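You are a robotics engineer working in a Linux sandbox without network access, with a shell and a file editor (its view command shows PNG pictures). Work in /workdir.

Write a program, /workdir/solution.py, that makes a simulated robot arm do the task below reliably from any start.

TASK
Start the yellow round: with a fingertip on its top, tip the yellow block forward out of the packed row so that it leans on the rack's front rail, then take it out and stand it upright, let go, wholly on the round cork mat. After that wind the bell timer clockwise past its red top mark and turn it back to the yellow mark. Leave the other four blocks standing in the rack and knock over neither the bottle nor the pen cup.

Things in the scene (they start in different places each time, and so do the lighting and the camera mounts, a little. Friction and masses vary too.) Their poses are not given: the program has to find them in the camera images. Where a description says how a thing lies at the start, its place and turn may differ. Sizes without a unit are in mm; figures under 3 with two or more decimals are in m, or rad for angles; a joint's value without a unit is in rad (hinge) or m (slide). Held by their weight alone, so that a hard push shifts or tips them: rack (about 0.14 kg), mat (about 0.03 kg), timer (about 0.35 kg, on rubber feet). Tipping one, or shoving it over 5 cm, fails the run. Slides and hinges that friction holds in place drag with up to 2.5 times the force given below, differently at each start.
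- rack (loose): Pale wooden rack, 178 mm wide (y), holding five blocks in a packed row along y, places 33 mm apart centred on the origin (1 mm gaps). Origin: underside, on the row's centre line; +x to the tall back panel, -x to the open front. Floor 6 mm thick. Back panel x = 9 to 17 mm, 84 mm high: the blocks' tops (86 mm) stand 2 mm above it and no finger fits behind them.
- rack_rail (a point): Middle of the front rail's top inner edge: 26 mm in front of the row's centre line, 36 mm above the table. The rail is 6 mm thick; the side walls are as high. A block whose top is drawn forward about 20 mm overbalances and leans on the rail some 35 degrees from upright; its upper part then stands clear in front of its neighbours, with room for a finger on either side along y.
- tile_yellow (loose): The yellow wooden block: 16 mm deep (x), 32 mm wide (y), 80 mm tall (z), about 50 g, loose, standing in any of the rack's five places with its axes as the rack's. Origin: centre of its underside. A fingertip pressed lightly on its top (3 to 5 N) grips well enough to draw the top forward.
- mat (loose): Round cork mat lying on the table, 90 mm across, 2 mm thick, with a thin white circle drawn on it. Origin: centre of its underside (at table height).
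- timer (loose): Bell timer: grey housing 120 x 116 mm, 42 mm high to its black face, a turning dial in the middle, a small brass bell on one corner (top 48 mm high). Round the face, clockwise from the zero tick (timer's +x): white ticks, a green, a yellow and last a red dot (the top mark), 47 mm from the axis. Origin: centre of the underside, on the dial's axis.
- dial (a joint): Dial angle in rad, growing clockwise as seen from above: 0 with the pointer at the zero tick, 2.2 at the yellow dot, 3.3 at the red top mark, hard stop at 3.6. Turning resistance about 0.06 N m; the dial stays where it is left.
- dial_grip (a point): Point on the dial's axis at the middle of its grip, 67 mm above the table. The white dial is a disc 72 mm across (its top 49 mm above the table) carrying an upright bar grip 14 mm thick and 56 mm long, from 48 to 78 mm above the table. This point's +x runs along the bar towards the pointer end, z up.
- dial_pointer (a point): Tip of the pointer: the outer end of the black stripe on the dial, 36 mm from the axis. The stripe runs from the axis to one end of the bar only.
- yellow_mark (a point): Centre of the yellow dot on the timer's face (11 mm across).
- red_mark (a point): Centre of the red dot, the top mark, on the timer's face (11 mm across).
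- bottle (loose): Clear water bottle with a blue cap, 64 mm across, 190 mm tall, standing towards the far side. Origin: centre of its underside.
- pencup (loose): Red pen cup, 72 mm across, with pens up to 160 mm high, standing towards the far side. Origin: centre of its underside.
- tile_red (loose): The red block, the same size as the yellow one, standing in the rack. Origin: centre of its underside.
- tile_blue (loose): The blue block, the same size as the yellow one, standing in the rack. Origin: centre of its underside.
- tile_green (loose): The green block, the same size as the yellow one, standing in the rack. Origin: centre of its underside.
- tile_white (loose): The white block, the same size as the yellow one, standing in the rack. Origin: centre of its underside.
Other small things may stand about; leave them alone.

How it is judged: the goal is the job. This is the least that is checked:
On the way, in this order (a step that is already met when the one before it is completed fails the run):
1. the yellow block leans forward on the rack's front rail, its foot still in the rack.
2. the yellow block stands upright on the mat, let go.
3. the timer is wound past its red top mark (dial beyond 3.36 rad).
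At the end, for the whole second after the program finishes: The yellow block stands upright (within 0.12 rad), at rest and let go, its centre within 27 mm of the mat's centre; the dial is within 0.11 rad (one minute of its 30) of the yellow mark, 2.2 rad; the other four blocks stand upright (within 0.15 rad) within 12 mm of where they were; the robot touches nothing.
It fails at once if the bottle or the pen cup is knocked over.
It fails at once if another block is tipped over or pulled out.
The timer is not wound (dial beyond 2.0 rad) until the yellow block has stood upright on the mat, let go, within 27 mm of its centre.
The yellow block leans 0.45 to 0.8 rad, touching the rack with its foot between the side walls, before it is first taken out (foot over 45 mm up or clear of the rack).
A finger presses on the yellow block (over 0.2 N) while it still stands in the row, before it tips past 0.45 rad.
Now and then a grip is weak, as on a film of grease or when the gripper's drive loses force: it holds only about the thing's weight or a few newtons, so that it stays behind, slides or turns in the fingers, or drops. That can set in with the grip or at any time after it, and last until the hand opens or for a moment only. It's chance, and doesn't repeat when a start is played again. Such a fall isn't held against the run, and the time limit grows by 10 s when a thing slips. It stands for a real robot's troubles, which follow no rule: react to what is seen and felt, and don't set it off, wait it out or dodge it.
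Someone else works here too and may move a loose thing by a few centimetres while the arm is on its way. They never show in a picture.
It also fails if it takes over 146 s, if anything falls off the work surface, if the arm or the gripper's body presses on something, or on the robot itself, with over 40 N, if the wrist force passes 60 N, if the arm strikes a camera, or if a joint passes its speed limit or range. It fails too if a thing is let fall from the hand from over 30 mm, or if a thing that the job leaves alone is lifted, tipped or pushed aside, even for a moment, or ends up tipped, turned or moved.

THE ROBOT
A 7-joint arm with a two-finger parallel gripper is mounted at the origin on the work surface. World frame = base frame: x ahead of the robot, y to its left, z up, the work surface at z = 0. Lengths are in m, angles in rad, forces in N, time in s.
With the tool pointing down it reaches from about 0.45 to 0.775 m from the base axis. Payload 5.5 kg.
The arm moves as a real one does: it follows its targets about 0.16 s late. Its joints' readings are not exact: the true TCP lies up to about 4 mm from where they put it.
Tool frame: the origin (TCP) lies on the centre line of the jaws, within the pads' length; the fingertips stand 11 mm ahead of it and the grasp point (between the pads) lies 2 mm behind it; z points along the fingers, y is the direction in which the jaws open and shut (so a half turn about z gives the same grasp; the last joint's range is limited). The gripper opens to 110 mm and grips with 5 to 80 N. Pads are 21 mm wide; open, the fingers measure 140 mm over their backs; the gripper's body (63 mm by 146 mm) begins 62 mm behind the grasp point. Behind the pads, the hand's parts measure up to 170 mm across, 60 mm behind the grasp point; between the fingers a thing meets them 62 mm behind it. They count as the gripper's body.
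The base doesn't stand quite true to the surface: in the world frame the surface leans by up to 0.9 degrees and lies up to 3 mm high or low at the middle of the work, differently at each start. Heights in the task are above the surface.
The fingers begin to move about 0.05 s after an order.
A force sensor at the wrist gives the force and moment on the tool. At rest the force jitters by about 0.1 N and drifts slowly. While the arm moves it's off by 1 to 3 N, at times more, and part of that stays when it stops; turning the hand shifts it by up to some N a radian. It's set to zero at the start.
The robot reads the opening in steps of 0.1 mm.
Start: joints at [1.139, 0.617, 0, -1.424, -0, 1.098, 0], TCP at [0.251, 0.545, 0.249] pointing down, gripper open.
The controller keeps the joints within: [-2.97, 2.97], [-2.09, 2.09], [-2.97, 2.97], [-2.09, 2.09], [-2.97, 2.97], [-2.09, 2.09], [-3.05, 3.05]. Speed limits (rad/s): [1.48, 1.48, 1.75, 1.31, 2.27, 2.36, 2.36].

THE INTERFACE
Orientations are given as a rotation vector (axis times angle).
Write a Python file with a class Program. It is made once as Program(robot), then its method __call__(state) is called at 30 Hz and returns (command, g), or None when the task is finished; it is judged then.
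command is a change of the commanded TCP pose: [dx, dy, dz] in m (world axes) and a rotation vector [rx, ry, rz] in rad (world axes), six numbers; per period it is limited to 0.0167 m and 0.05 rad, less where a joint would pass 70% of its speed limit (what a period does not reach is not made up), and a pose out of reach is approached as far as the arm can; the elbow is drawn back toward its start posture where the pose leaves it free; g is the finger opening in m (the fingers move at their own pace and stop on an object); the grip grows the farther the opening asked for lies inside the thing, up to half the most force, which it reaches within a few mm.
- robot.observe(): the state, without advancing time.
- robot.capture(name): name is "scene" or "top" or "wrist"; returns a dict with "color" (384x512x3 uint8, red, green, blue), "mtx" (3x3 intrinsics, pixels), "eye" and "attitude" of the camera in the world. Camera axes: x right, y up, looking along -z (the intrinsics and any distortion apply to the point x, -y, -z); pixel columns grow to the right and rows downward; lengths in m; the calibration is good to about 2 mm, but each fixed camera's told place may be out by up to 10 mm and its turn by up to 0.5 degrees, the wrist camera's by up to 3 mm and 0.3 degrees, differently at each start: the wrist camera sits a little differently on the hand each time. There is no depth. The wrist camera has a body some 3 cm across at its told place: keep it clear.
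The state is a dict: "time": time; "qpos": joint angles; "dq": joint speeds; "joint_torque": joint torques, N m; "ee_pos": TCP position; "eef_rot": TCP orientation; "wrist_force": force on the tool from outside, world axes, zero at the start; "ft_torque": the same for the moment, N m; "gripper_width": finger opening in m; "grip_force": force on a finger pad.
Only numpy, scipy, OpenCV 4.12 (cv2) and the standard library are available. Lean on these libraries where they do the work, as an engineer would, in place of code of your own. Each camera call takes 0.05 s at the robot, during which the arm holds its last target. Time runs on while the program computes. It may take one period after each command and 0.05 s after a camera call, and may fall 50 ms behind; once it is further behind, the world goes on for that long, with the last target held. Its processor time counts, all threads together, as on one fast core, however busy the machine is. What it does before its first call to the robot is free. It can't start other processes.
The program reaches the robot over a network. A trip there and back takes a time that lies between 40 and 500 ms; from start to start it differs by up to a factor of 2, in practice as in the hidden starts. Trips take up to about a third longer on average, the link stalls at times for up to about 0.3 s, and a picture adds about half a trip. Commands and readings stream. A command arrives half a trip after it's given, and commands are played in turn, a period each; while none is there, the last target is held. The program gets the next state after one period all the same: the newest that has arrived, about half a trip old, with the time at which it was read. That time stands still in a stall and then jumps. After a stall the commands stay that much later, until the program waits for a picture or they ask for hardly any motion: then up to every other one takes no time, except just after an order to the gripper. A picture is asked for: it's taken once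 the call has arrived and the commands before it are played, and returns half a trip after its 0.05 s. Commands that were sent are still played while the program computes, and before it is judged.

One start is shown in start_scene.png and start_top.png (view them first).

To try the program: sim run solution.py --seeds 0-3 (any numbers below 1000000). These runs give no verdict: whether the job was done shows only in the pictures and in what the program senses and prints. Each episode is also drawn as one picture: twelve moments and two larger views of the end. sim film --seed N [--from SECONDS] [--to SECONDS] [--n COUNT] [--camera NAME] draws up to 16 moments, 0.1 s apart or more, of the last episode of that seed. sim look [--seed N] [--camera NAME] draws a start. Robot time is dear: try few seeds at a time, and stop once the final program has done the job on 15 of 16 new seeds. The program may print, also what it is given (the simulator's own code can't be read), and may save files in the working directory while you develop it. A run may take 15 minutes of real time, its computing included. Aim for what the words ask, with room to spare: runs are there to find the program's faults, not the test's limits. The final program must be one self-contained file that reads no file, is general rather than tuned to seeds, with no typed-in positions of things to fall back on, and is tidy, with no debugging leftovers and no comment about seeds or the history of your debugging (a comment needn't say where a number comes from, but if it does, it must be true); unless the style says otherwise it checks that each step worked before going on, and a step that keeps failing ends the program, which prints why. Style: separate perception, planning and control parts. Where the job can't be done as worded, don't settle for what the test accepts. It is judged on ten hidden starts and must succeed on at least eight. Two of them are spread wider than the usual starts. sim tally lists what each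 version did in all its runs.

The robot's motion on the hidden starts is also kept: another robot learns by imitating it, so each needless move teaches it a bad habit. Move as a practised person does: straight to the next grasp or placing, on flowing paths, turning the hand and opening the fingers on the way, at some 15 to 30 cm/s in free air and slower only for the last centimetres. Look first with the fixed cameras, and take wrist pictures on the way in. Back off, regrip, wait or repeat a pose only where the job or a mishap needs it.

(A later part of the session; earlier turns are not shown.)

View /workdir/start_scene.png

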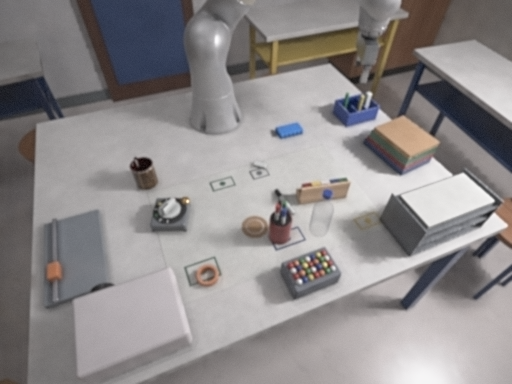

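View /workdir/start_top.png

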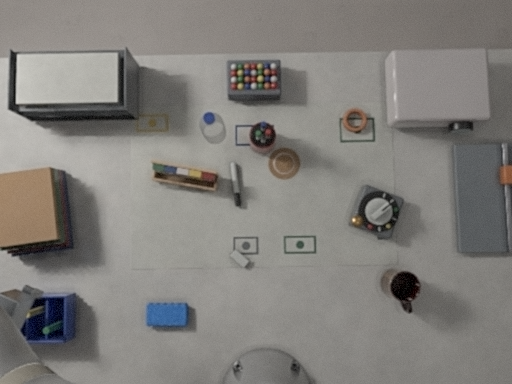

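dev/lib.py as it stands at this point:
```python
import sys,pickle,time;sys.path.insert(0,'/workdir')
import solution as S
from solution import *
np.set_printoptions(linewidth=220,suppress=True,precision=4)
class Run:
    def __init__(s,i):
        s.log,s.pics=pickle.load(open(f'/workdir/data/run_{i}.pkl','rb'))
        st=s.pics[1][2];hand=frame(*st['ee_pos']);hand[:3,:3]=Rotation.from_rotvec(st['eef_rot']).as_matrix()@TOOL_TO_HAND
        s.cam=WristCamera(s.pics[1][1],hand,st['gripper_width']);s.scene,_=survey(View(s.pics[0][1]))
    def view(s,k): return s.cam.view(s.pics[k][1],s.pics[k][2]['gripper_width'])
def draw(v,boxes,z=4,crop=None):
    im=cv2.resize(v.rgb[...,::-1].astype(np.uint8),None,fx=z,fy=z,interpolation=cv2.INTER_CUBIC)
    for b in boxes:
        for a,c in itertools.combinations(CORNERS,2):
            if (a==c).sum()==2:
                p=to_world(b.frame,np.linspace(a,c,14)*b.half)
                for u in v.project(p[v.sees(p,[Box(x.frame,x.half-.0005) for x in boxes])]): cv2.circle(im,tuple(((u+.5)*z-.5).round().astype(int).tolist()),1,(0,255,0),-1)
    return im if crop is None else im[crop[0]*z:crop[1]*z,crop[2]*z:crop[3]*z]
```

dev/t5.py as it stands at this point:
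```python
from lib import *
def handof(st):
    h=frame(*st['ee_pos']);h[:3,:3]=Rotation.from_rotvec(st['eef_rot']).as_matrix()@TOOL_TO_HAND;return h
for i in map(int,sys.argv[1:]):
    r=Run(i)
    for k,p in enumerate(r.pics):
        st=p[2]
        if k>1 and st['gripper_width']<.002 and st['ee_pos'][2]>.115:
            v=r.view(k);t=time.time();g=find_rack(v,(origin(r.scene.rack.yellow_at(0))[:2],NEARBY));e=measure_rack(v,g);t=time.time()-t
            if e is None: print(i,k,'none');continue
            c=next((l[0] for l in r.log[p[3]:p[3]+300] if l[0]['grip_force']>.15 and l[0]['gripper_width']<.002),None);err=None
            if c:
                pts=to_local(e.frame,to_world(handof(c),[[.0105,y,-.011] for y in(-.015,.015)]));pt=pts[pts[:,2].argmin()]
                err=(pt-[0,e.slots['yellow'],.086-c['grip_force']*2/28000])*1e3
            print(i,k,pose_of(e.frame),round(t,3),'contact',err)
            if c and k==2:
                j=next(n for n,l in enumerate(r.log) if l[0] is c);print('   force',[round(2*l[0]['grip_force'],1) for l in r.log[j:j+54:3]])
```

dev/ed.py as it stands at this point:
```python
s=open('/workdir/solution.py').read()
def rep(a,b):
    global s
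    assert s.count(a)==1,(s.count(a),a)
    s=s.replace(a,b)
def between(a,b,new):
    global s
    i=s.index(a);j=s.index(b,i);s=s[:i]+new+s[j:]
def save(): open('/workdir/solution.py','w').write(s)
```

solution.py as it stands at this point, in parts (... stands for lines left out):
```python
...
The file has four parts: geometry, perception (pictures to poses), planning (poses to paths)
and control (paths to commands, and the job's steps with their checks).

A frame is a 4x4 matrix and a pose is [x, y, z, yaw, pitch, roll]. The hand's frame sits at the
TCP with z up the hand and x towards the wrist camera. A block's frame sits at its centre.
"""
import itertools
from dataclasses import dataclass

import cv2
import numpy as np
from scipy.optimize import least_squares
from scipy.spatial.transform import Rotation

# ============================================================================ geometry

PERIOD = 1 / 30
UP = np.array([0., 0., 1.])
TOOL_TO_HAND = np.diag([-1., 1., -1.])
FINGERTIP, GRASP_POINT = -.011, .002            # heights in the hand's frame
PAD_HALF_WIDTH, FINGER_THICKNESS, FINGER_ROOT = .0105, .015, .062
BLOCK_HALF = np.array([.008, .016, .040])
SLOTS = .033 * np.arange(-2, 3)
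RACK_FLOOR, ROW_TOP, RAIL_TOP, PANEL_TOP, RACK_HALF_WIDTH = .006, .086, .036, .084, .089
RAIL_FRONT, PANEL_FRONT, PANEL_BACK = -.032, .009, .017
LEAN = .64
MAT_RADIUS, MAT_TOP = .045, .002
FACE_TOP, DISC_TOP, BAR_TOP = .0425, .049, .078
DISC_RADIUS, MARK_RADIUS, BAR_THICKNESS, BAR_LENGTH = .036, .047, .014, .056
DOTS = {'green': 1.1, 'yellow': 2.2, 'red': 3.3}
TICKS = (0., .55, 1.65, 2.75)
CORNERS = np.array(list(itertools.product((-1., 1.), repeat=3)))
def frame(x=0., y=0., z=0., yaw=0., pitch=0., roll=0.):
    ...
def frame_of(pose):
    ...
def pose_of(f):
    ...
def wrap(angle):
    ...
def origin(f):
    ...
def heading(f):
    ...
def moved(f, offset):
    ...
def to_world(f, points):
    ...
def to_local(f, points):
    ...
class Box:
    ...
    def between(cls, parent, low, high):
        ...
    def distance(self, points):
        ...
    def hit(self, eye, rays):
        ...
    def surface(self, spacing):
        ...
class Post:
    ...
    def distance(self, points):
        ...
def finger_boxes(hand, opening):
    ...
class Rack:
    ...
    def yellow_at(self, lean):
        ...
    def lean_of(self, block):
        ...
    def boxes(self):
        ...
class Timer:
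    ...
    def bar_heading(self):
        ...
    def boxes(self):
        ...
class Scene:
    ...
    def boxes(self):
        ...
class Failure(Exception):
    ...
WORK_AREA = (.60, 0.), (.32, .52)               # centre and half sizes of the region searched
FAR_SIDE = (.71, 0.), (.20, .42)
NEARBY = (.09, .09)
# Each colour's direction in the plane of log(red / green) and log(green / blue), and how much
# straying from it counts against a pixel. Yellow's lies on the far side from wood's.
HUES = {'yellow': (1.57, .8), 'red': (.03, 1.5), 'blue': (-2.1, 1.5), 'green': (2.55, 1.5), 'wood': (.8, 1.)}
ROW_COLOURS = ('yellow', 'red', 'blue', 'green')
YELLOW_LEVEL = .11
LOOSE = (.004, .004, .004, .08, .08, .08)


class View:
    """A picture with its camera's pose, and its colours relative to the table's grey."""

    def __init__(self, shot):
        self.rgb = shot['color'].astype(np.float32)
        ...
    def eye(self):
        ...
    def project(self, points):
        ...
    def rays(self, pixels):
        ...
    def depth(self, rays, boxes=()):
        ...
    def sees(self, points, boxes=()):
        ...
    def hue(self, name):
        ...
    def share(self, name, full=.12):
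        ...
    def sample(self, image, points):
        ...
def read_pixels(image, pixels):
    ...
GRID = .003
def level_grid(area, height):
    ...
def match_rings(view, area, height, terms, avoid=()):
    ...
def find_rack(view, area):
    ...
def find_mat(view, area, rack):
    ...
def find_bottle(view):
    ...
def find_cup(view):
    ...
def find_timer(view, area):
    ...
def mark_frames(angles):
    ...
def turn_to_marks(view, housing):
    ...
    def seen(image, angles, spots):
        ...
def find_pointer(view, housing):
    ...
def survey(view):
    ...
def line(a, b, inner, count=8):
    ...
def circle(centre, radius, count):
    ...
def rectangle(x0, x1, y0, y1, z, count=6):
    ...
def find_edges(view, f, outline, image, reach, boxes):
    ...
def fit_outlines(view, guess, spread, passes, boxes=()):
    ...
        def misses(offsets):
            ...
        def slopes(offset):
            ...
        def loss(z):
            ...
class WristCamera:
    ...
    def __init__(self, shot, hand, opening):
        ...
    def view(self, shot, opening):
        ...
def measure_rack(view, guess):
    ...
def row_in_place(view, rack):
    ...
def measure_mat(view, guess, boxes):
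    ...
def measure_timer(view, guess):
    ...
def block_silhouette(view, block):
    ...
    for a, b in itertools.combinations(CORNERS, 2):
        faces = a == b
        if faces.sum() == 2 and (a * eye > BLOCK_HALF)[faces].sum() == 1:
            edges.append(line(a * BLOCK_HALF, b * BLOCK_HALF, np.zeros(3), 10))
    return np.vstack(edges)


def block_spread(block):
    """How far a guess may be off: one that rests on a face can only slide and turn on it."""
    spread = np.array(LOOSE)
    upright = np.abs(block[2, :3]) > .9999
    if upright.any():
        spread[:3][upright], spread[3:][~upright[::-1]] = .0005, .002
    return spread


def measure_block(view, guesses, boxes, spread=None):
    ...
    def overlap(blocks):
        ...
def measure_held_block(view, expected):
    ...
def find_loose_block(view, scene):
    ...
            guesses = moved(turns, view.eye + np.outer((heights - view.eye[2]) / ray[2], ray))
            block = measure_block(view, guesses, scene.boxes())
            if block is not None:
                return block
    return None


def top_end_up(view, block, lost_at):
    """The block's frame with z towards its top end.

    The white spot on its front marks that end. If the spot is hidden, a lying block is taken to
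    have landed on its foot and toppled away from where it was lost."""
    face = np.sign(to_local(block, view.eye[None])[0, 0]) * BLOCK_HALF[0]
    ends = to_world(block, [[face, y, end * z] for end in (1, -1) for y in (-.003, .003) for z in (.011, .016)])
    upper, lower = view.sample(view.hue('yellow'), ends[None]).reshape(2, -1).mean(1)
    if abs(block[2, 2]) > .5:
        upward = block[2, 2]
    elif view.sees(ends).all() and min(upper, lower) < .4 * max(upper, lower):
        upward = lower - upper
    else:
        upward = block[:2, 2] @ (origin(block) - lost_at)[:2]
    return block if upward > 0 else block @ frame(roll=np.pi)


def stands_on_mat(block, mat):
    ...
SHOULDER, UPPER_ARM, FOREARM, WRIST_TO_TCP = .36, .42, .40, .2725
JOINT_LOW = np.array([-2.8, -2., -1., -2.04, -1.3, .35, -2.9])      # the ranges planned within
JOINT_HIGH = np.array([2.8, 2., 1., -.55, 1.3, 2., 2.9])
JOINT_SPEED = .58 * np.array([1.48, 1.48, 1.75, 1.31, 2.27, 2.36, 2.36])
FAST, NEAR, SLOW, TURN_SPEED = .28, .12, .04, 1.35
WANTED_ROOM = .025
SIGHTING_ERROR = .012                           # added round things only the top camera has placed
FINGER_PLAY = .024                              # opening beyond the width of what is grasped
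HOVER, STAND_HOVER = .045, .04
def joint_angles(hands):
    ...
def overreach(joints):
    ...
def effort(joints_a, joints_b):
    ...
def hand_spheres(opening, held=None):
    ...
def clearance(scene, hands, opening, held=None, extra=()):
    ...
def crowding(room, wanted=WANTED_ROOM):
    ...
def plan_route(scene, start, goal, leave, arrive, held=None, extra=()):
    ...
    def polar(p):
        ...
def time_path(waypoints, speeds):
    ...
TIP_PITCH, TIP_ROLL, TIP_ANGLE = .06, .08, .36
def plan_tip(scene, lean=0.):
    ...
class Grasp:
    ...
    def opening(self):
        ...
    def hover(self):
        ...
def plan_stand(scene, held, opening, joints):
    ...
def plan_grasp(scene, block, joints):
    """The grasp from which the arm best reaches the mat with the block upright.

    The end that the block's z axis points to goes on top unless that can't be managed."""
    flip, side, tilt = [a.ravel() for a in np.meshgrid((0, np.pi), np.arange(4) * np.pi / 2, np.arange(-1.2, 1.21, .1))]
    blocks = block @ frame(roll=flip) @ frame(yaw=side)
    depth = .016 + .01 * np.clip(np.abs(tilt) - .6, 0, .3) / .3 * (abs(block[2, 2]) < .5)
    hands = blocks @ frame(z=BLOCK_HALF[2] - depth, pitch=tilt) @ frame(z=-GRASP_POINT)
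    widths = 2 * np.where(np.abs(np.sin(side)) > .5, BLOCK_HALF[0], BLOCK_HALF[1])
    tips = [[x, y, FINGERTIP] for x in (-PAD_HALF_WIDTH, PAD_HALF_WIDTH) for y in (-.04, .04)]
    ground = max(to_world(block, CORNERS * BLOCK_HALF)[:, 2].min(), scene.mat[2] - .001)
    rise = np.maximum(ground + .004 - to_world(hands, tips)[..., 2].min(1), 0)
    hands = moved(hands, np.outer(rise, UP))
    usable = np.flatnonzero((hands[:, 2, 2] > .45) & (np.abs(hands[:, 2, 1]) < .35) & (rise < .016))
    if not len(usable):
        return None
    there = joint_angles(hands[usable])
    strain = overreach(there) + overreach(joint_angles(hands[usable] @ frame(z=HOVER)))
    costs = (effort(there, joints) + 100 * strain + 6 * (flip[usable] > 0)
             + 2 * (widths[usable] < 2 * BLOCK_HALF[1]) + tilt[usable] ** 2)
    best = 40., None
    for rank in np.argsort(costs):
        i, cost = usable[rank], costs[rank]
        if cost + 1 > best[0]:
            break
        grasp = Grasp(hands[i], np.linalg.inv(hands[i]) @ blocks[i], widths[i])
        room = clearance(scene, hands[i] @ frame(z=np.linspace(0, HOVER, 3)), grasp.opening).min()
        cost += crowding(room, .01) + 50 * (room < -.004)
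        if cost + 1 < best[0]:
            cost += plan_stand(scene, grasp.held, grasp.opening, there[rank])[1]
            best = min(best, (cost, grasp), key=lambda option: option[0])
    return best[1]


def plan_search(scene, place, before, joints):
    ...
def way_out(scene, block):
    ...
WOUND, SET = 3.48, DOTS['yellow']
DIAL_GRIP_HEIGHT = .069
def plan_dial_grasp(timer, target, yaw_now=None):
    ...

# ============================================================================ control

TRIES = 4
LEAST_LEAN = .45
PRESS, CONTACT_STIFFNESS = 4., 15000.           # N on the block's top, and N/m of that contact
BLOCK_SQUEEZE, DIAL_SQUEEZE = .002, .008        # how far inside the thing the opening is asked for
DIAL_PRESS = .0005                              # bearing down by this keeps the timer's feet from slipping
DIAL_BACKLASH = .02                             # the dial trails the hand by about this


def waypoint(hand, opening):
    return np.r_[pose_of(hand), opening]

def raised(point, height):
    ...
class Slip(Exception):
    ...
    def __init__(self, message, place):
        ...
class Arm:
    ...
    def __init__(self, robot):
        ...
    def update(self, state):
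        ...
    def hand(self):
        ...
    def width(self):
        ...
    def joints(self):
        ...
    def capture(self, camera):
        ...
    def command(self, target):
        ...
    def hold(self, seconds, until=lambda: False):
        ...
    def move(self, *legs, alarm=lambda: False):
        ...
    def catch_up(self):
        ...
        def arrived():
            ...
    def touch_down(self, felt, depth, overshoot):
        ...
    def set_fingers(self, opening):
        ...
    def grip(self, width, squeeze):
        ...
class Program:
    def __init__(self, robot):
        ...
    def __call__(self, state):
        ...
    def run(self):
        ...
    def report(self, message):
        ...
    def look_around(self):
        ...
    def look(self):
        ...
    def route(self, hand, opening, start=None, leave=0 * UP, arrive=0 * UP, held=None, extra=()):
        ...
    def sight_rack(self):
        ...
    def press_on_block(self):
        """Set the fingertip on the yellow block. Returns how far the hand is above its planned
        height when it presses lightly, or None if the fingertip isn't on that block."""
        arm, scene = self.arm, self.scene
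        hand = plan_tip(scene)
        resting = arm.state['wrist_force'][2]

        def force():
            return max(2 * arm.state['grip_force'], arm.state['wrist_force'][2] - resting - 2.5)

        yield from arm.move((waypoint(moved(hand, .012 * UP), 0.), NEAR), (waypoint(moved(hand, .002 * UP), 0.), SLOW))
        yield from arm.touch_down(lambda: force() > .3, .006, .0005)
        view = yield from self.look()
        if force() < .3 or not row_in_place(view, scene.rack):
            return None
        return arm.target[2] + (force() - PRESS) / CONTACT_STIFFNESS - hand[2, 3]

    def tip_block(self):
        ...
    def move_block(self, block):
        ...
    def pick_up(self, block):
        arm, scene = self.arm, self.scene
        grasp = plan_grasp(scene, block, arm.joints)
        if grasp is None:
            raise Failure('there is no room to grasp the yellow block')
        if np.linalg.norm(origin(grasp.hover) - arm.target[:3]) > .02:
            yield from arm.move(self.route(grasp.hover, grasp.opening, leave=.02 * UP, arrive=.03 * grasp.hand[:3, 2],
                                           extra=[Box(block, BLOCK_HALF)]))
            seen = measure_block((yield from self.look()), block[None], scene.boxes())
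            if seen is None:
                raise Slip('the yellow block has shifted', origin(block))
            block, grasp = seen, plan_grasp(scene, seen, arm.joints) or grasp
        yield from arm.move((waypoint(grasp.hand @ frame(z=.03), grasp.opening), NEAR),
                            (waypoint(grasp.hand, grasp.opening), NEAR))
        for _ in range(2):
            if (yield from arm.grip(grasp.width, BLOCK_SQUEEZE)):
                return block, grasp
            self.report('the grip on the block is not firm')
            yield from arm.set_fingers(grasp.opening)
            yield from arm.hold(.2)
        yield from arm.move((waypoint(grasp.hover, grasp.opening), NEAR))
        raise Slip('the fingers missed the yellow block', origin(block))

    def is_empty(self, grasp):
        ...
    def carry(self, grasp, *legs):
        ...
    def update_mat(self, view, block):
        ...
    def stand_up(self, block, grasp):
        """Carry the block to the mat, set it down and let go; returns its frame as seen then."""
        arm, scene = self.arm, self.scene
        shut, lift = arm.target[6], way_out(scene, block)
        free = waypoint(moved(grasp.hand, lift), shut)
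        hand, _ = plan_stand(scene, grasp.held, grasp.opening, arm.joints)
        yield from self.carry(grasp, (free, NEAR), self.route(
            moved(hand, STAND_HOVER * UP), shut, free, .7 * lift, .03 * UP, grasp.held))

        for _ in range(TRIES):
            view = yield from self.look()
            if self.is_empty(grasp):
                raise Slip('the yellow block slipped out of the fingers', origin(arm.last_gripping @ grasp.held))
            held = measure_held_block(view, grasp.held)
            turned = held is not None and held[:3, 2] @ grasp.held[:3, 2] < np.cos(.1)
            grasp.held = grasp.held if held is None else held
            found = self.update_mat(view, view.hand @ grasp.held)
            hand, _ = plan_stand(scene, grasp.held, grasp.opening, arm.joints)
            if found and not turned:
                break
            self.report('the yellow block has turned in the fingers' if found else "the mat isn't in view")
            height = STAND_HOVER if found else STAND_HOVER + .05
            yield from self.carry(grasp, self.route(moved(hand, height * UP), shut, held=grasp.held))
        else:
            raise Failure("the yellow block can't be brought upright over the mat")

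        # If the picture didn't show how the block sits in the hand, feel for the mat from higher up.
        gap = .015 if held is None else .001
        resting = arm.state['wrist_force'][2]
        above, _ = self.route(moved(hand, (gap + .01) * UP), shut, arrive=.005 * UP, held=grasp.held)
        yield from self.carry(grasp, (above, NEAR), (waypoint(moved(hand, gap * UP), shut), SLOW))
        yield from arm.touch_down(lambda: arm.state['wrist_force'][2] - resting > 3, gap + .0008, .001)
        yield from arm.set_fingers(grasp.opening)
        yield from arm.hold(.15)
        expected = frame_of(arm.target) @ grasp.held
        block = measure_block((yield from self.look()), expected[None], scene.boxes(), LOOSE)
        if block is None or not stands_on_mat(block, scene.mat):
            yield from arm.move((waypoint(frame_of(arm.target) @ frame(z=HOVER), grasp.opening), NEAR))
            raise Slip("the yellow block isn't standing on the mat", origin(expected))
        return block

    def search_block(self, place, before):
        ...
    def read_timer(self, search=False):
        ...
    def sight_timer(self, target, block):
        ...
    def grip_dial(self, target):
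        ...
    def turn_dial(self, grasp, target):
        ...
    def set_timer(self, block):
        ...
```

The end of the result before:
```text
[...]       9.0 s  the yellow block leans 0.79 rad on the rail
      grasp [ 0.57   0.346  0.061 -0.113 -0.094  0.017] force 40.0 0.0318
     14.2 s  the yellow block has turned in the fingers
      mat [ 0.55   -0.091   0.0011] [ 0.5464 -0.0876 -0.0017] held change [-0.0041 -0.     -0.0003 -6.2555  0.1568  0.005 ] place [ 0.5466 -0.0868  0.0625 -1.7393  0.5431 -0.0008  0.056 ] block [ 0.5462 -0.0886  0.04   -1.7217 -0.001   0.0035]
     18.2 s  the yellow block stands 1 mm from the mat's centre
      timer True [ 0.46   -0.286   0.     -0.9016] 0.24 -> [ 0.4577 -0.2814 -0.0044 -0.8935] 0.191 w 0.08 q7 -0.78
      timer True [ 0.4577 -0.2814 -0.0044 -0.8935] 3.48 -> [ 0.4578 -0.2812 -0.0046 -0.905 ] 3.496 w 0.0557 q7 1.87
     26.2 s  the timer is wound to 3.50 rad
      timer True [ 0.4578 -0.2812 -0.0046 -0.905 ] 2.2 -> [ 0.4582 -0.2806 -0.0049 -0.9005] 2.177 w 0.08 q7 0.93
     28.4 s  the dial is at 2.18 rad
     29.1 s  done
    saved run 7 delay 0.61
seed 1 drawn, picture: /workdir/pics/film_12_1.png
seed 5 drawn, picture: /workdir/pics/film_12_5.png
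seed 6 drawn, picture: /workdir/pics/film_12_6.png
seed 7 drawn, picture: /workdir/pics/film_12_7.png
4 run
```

```bash
cd /workdir/dev; cat > forces.py <<'E'
from lib import *
for i in map(int,sys.argv[1:]):
    log,pics=pickle.load(open(f'/workdir/data/run_{i}.pkl','rb'))
    cuts=[p[3] for p in pics[2:]]+[len(log)]
    print(i,' '.join(f"[{log[a][0]['time']:.1f}s {max(np.linalg.norm(l[0]['wrist_force']) for l in log[a:b+1]):.0f}N]" for a,b in zip(cuts,cuts[1:])))
E
python3 forces.py 5 6 7 8; python3 t5.py 5 6 7 8; cat > t7.py <<'E'
from lib import *
ims=[]
for i in (7,6,5,8):
    r=Run(i);sc=r.scene;v=r.view(2);sc.rack=measure_rack(v,find_rack(v,(origin(sc.rack.yellow_at(0))[:2],NEARBY)));sc.mat[2]=sc.rack.frame[2,3]
    v=r.view(4);b=find_loose_block(v,sc);print(sc.rack.lean_of(b),pose_of(np.linalg.inv(sc.rack.yellow_at(LEAN))@b))
    ims.append(draw(v,[Box(b,BLOCK_HALF)]+sc.rack.boxes(),4,(110,290,150,320)))
cv2.imwrite('/workdir/pics/z.png',np.vstack([np.hstack(ims[:2]),np.hstack(ims[2:])]))
E
python3 t7.py
```

View /workdir/pics/z.png

```text
5 [3.0s 2N] [6.5s 5N] [9.0s 3N] [13.0s 3N] [15.7s 3N] [17.9s 14N] [22.8s 11N] [24.9s 8N]
6 [3.1s 2N] [7.1s 6N] [9.6s 2N] [13.4s 2N] [16.3s 2N] [18.1s 18N] [22.8s 18N] [25.1s 17N]
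7 [2.9s 2N] [5.8s 5N] [8.3s 4N] [13.4s 2N] [14.8s 2N] [17.6s 3N] [20.6s 19N] [25.6s 12N] [27.8s 9N]
8 [3.2s 2N] [7.2s 7N] [9.7s 3N] [14.2s 2N] [17.1s 3N] [19.8s 22N] [24.6s 20N] [26.9s 19N]
5 2 [ 0.6367  0.236  -0.0017 -0.0838  0.0061  0.0068] 0.046 contact [ 0.0021 -7.0018  0.496 ]
   force [0.4, 5.0, 5.0, 5.1, 5.0, 4.4, 4.2, 3.8, 3.9, 4.0, 4.1, 4.2, 4.4, 4.6, 3.9, 0.1, 0.0, 0.0]
6 2 [ 0.6029  0.2447 -0.0014 -0.0468  0.0036 -0.0014] 0.057 contact [-0.0033 -6.9924  0.5753]
   force [0.4, 5.0, 5.1, 5.1, 5.2, 5.0, 4.2, 4.1, 3.9, 4.1, 4.1, 4.3, 4.6, 4.8, 5.2, 4.3, 0.0, 0.0]
7 2 [ 0.5993  0.2763  0.0011 -0.1044 -0.002   0.0034] 0.052 contact [0.0042 7.0164 1.3746]
   force [0.4, 4.1, 4.2, 4.2, 4.2, 4.1, 3.7, 3.7, 3.3, 3.1, 3.0, 2.8, 2.7, 2.6, 2.6, 1.7, 0.0, 0.0]
8 2 [ 0.5149  0.1382 -0.0031  0.183   0.0081  0.0031] 0.046 contact [-0.011  -7.007   0.6882]
   force [0.4, 6.0, 6.1, 6.2, 6.2, 6.0, 5.0, 4.1, 3.5, 3.7, 3.8, 4.0, 4.1, 4.4, 4.6, 4.3, 0.2, 0.0]
0.7923051641715755 [ 0.0032  0.0002  0.0002 -0.0144 -0.1522  0.0065]
0.5966726924298746 [-0.0032  0.0006 -0.0001 -0.0003  0.0433  0.0074]
0.6275144271215889 [-0.0015  0.0006 -0.0006  0.0033  0.0125  0.0092]
0.6452806952967106 [-0.0004  0.0004 -0.0003  0.0013 -0.0053 -0.0055]
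```

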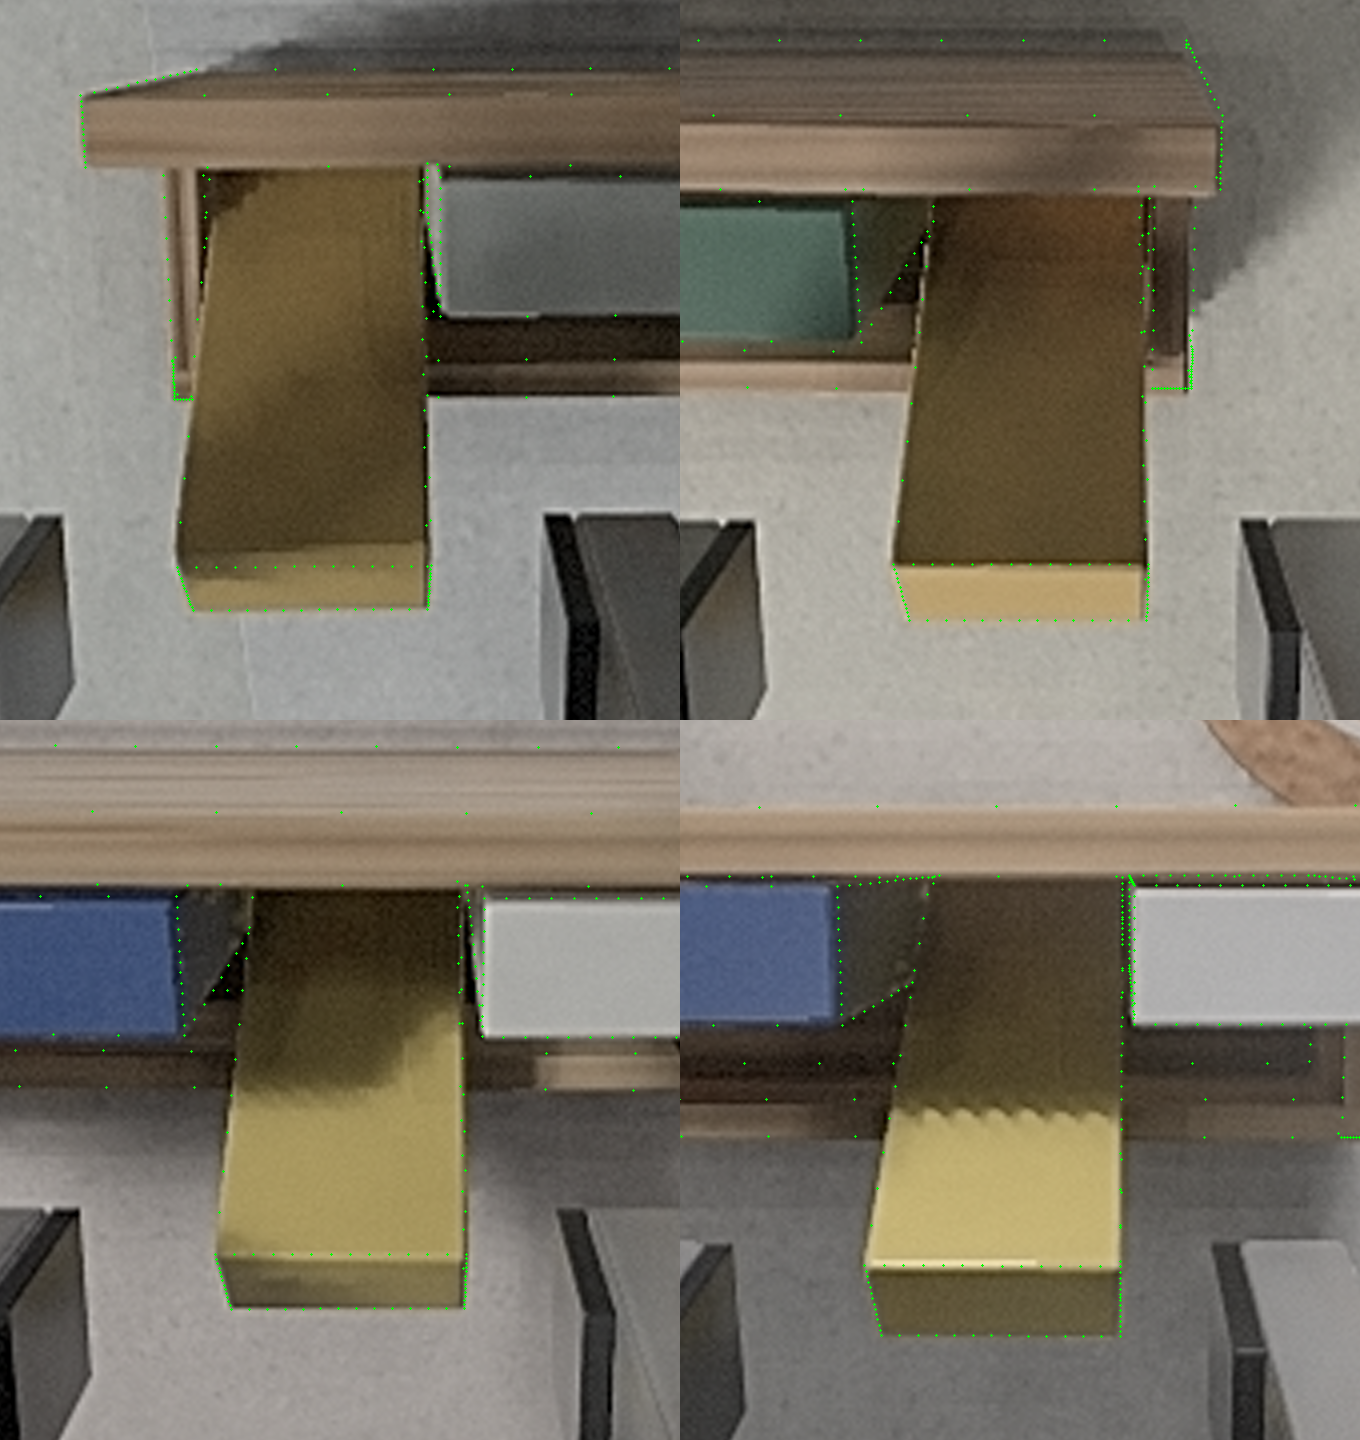

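```bash
cd /workdir/dev; python3 - <<'E'
from ed import *
rep("LOOSE = (.004, .004, .004, .08, .08, .08)\n","""LOOSE = (.004, .004, .004, .08, .08, .08)       # how far a block's six coordinates may be from a guess
SNUG = (.002, .002, .002, .02, .015, .015)
GOOD_MATCH, FAIR_MATCH = .8, .58
""")
between("def block_spread(","def top_end_up",'''def resting_spread(block):
    """How far a guess may be off: a block that rests on a face can only slide and turn on it."""
    spread = np.array(LOOSE)
    upright = np.abs(block[2, :3]) > .9998
    if upright.any():
        spread[:3][upright], spread[3:][~upright[::-1]] = .0005, .002
    return spread


def match_block(view, guesses, boxes, spread=None):
    """Fit the block from the guesses that best cover the yellow pixels: (score up to 1, frame).

    The score is half for colour and half for edges, as shadow and glare can spoil either."""
    yellow = view.hue('yellow')
    corners = view.project(to_world(guesses, CORNERS * BLOCK_HALF)).reshape(-1, 2)
    low, high = np.clip([corners.min(0) - 15, corners.max(0) + 15], 0, yellow.shape[::-1]).astype(int)
    stride = max(2, int(np.sqrt(np.prod(high - low) / 1500)))
    columns, rows = pixels = np.mgrid[low[0]:high[0]:stride, low[1]:high[1]:stride].reshape(2, -1)
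    rays = view.rays(pixels.T)
    hidden_from = view.depth(rays, boxes)
    lit = np.clip((view.light[rows, columns] + 1.1) / .5, .2, 1)
    may_be = np.clip((yellow[rows, columns] - .03) / .07, 0, 1) * lit
    must_be = np.clip((yellow[rows, columns] - .1) / .06, 0, 1) * np.isinf(view.depth(rays))

    def overlap(blocks):
        shown = Box(blocks, BLOCK_HALF).hit(view.eye, rays) < hidden_from
        return (shown @ may_be) / (shown @ lit + ~shown @ must_be + 5)

    best = 0., None
    level, overlaps = np.clip(yellow, 0, 2 * YELLOW_LEVEL), overlap(guesses)
    for i in np.argsort(-overlaps)[:3]:
        if overlaps[i] < .25 or best[0] > GOOD_MATCH:
            break
        play = resting_spread(guesses[i]) if spread is None else np.array(spread)
        edges = [(block_silhouette(view, guesses[i]), level)]
        rough, _ = fit_outlines(view, guesses[i], play, [(12, edges), (5, edges)], boxes)
        outline = block_silhouette(view, rough)
        edges = [(outline, view.rgb)]
        exact, matches = fit_outlines(view, rough, play, [(3, edges), (2, edges)], boxes)
        visible = view.sees(to_world(exact, outline[:, 0]), boxes).sum()
        best = max(best, ((overlap(exact) + matches / (visible + 2)) / 2, exact), key=itemgetter(0))
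    return best


def best_match(matches):
    """The first good one of a run of block matches, or else the best if it is fair, or None."""
    best = FAIR_MATCH, None
    for rank, (score, block) in enumerate(matches):
        if score > GOOD_MATCH:
            return block
        best = max(best, (score - .01 * rank, block), key=itemgetter(0))
    return best[1]


def find_held_block(view, expected):
    """The block's frame in the hand's, allowing that it has slid or turned between the pads."""
    def matches():
        score, block = match_block(view, (view.hand @ expected)[None], (), (.002, .001, .002, .01, .03, .01))
        if block is not None and np.linalg.norm(origin(block) - origin(view.hand @ expected)) < .004:
            yield score, block
        slide, turn = [a.ravel() for a in np.meshgrid(np.arange(0, .03, .006), np.arange(-1.2, 1.21, .1))]
        yield match_block(view, view.hand @ frame(pitch=turn) @ expected @ frame(z=-slide), (), LOOSE)

    held = best_match(matches())
    return None if held is None else np.linalg.inv(view.hand) @ held


def find_loose_block(view, scene, expected=None):
    """The yellow block wherever it has come to rest, or None. Likelier places are tried first."""
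    boxes = scene.boxes()

    def matches():
        if expected is not None and scene.rack.lean_of(expected) is None:
            yield match_block(view, expected[None], boxes)
        yield match_block(view, scene.rack.yellow_at(np.array([0, LEAN])), boxes, SNUG)
        mask = cv2.morphologyEx(np.uint8(view.hue('yellow') > YELLOW_LEVEL), cv2.MORPH_OPEN, np.ones((3, 3)))
        _, _, stats, centres = cv2.connectedComponentsWithStats(mask)
        areas = stats[:, cv2.CC_STAT_AREA]
        blobs = [i for i in 1 + np.argsort(-areas[1:])[:3] if areas[i] > 150]
        yaws = np.arange(0, 2 * np.pi, np.pi / 12)
        resting = frame(yaw=yaws[:12, None], pitch=[0, np.pi / 2, 0], roll=[0, 0, np.pi / 2]).reshape(-1, 4, 4)
        propped = frame(yaw=yaws[:, None], pitch=[.6, 1.1, 0], roll=[0, 0, .8]).reshape(-1, 4, 4)
        for turns, ground in ((resting, 0), (propped, 0), (resting, FACE_TOP), (resting, ROW_TOP)):
            heights = scene.mat[2] + ground + np.abs(turns[:, 2, :3]) @ BLOCK_HALF
            options = [(0., None)]
            for ray in view.rays(centres[blobs]):
                guesses = moved(turns, view.eye + np.outer((heights - view.eye[2]) / ray[2], ray))
                if ground:
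                    guesses = guesses[np.min([box.distance(origin(guesses)) for box in boxes], 0) < .02]
                if len(guesses):
                    options.append(match_block(view, guesses, boxes))
            yield max(options, key=itemgetter(0))

    return best_match(matches())


''')
rep("from dataclasses import dataclass\n","from dataclasses import dataclass\nfrom operator import itemgetter\n")
rep("best = min(best, (cost, grasp), key=lambda option: option[0])","best = min(best, (cost, grasp), key=itemgetter(0))")
rep("measure_block((yield from self.look()), block[None], scene.boxes())","find_loose_block((yield from self.look()), scene, block)")
rep("measure_block((yield from self.look()), expected[None], scene.boxes(), LOOSE)","best_match([match_block((yield from self.look()), expected[None], scene.boxes(), LOOSE)])")
rep("held = measure_held_block(","held = find_held_block(")
rep("DIAL_PRESS = .0005 ","DIAL_PRESS = .0003 ")
rep("moved(hand, .002 * UP), 0.), SLOW","moved(hand, .0015 * UP), 0.), SLOW")
save()
E
cat > t8.py <<'E'
from lib import *
mb=S.match_block
def spy(*a):
    r=mb(*a);print(f'({r[0]:.2f})',end='');return r
S.match_block=spy
for i,kl,kh,kp in ((0,4,5,6),(1,4,5,None),(2,4,6,7),(4,9,10,11),(5,4,5,6),(6,4,5,6),(7,4,6,7),(8,4,5,6)):
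    r=Run(i);sc=r.scene;v=r.view(2);sc.rack=measure_rack(v,find_rack(v,(origin(sc.rack.yellow_at(0))[:2],NEARBY)));sc.mat[2]=sc.rack.frame[2,3]
    print(i,end=' ');b=find_loose_block(r.view(kl),sc);print(' lean',round(sc.rack.lean_of(b),3),end=' ')
    t=next(l[1] for l in r.log[r.pics[kl][3]:] if l[0]['grip_force']>5);e=np.linalg.inv(frame_of(t))@b
    v=r.view(kh);h=find_held_block(v,e);print(pose_of(np.linalg.inv(e)@h),end=' ')
    if kp:
        v=r.view(kp);p=best_match([spy(v,(v.hand@h)[None],sc.boxes(),LOOSE)]);print(' settle',pose_of(np.linalg.inv(v.hand@h)@p))
    if i==1:
        for k in(6,7,8): print(pose_of(find_loose_block(r.view(k),sc)))
    if i==4:
        for k in(4,7,8): print(sc.rack.lean_of(find_loose_block(r.view(k),sc)))
E
python3 t8.py
```

```text
0 (0.91) lean 0.649 (0.93)[-0.0007  0.0003 -0.0002  0.0063 -0.0088 -0.0016] (0.94) settle [ 0.0007 -0.0003  0.001  -0.0023  0.0181 -0.0066]
1 (0.87) lean 0.65 (0.92)[ 0.0009  0.0002  0.0009 -0.0021  0.0033  0.0076] (0.00)(0.56)(0.57)
Traceback (most recent call last):
  File "/workdir/dev/t8.py", line 14, in <module>
    for k in(6,7,8): print(pose_of(find_loose_block(r.view(k),sc)))
                           ~~~~~~~^^^^^^^^^^^^^^^^^^^^^^^^^^^^^^^^
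  File "/workdir/solution.py", line 57, in pose_of
    yaw, pitch, roll = Rotation.from_matrix(f[:3, :3]).as_euler('ZYX')
                                            ~^^^^^^^^
TypeError: 'NoneType' object is not subscriptable
```

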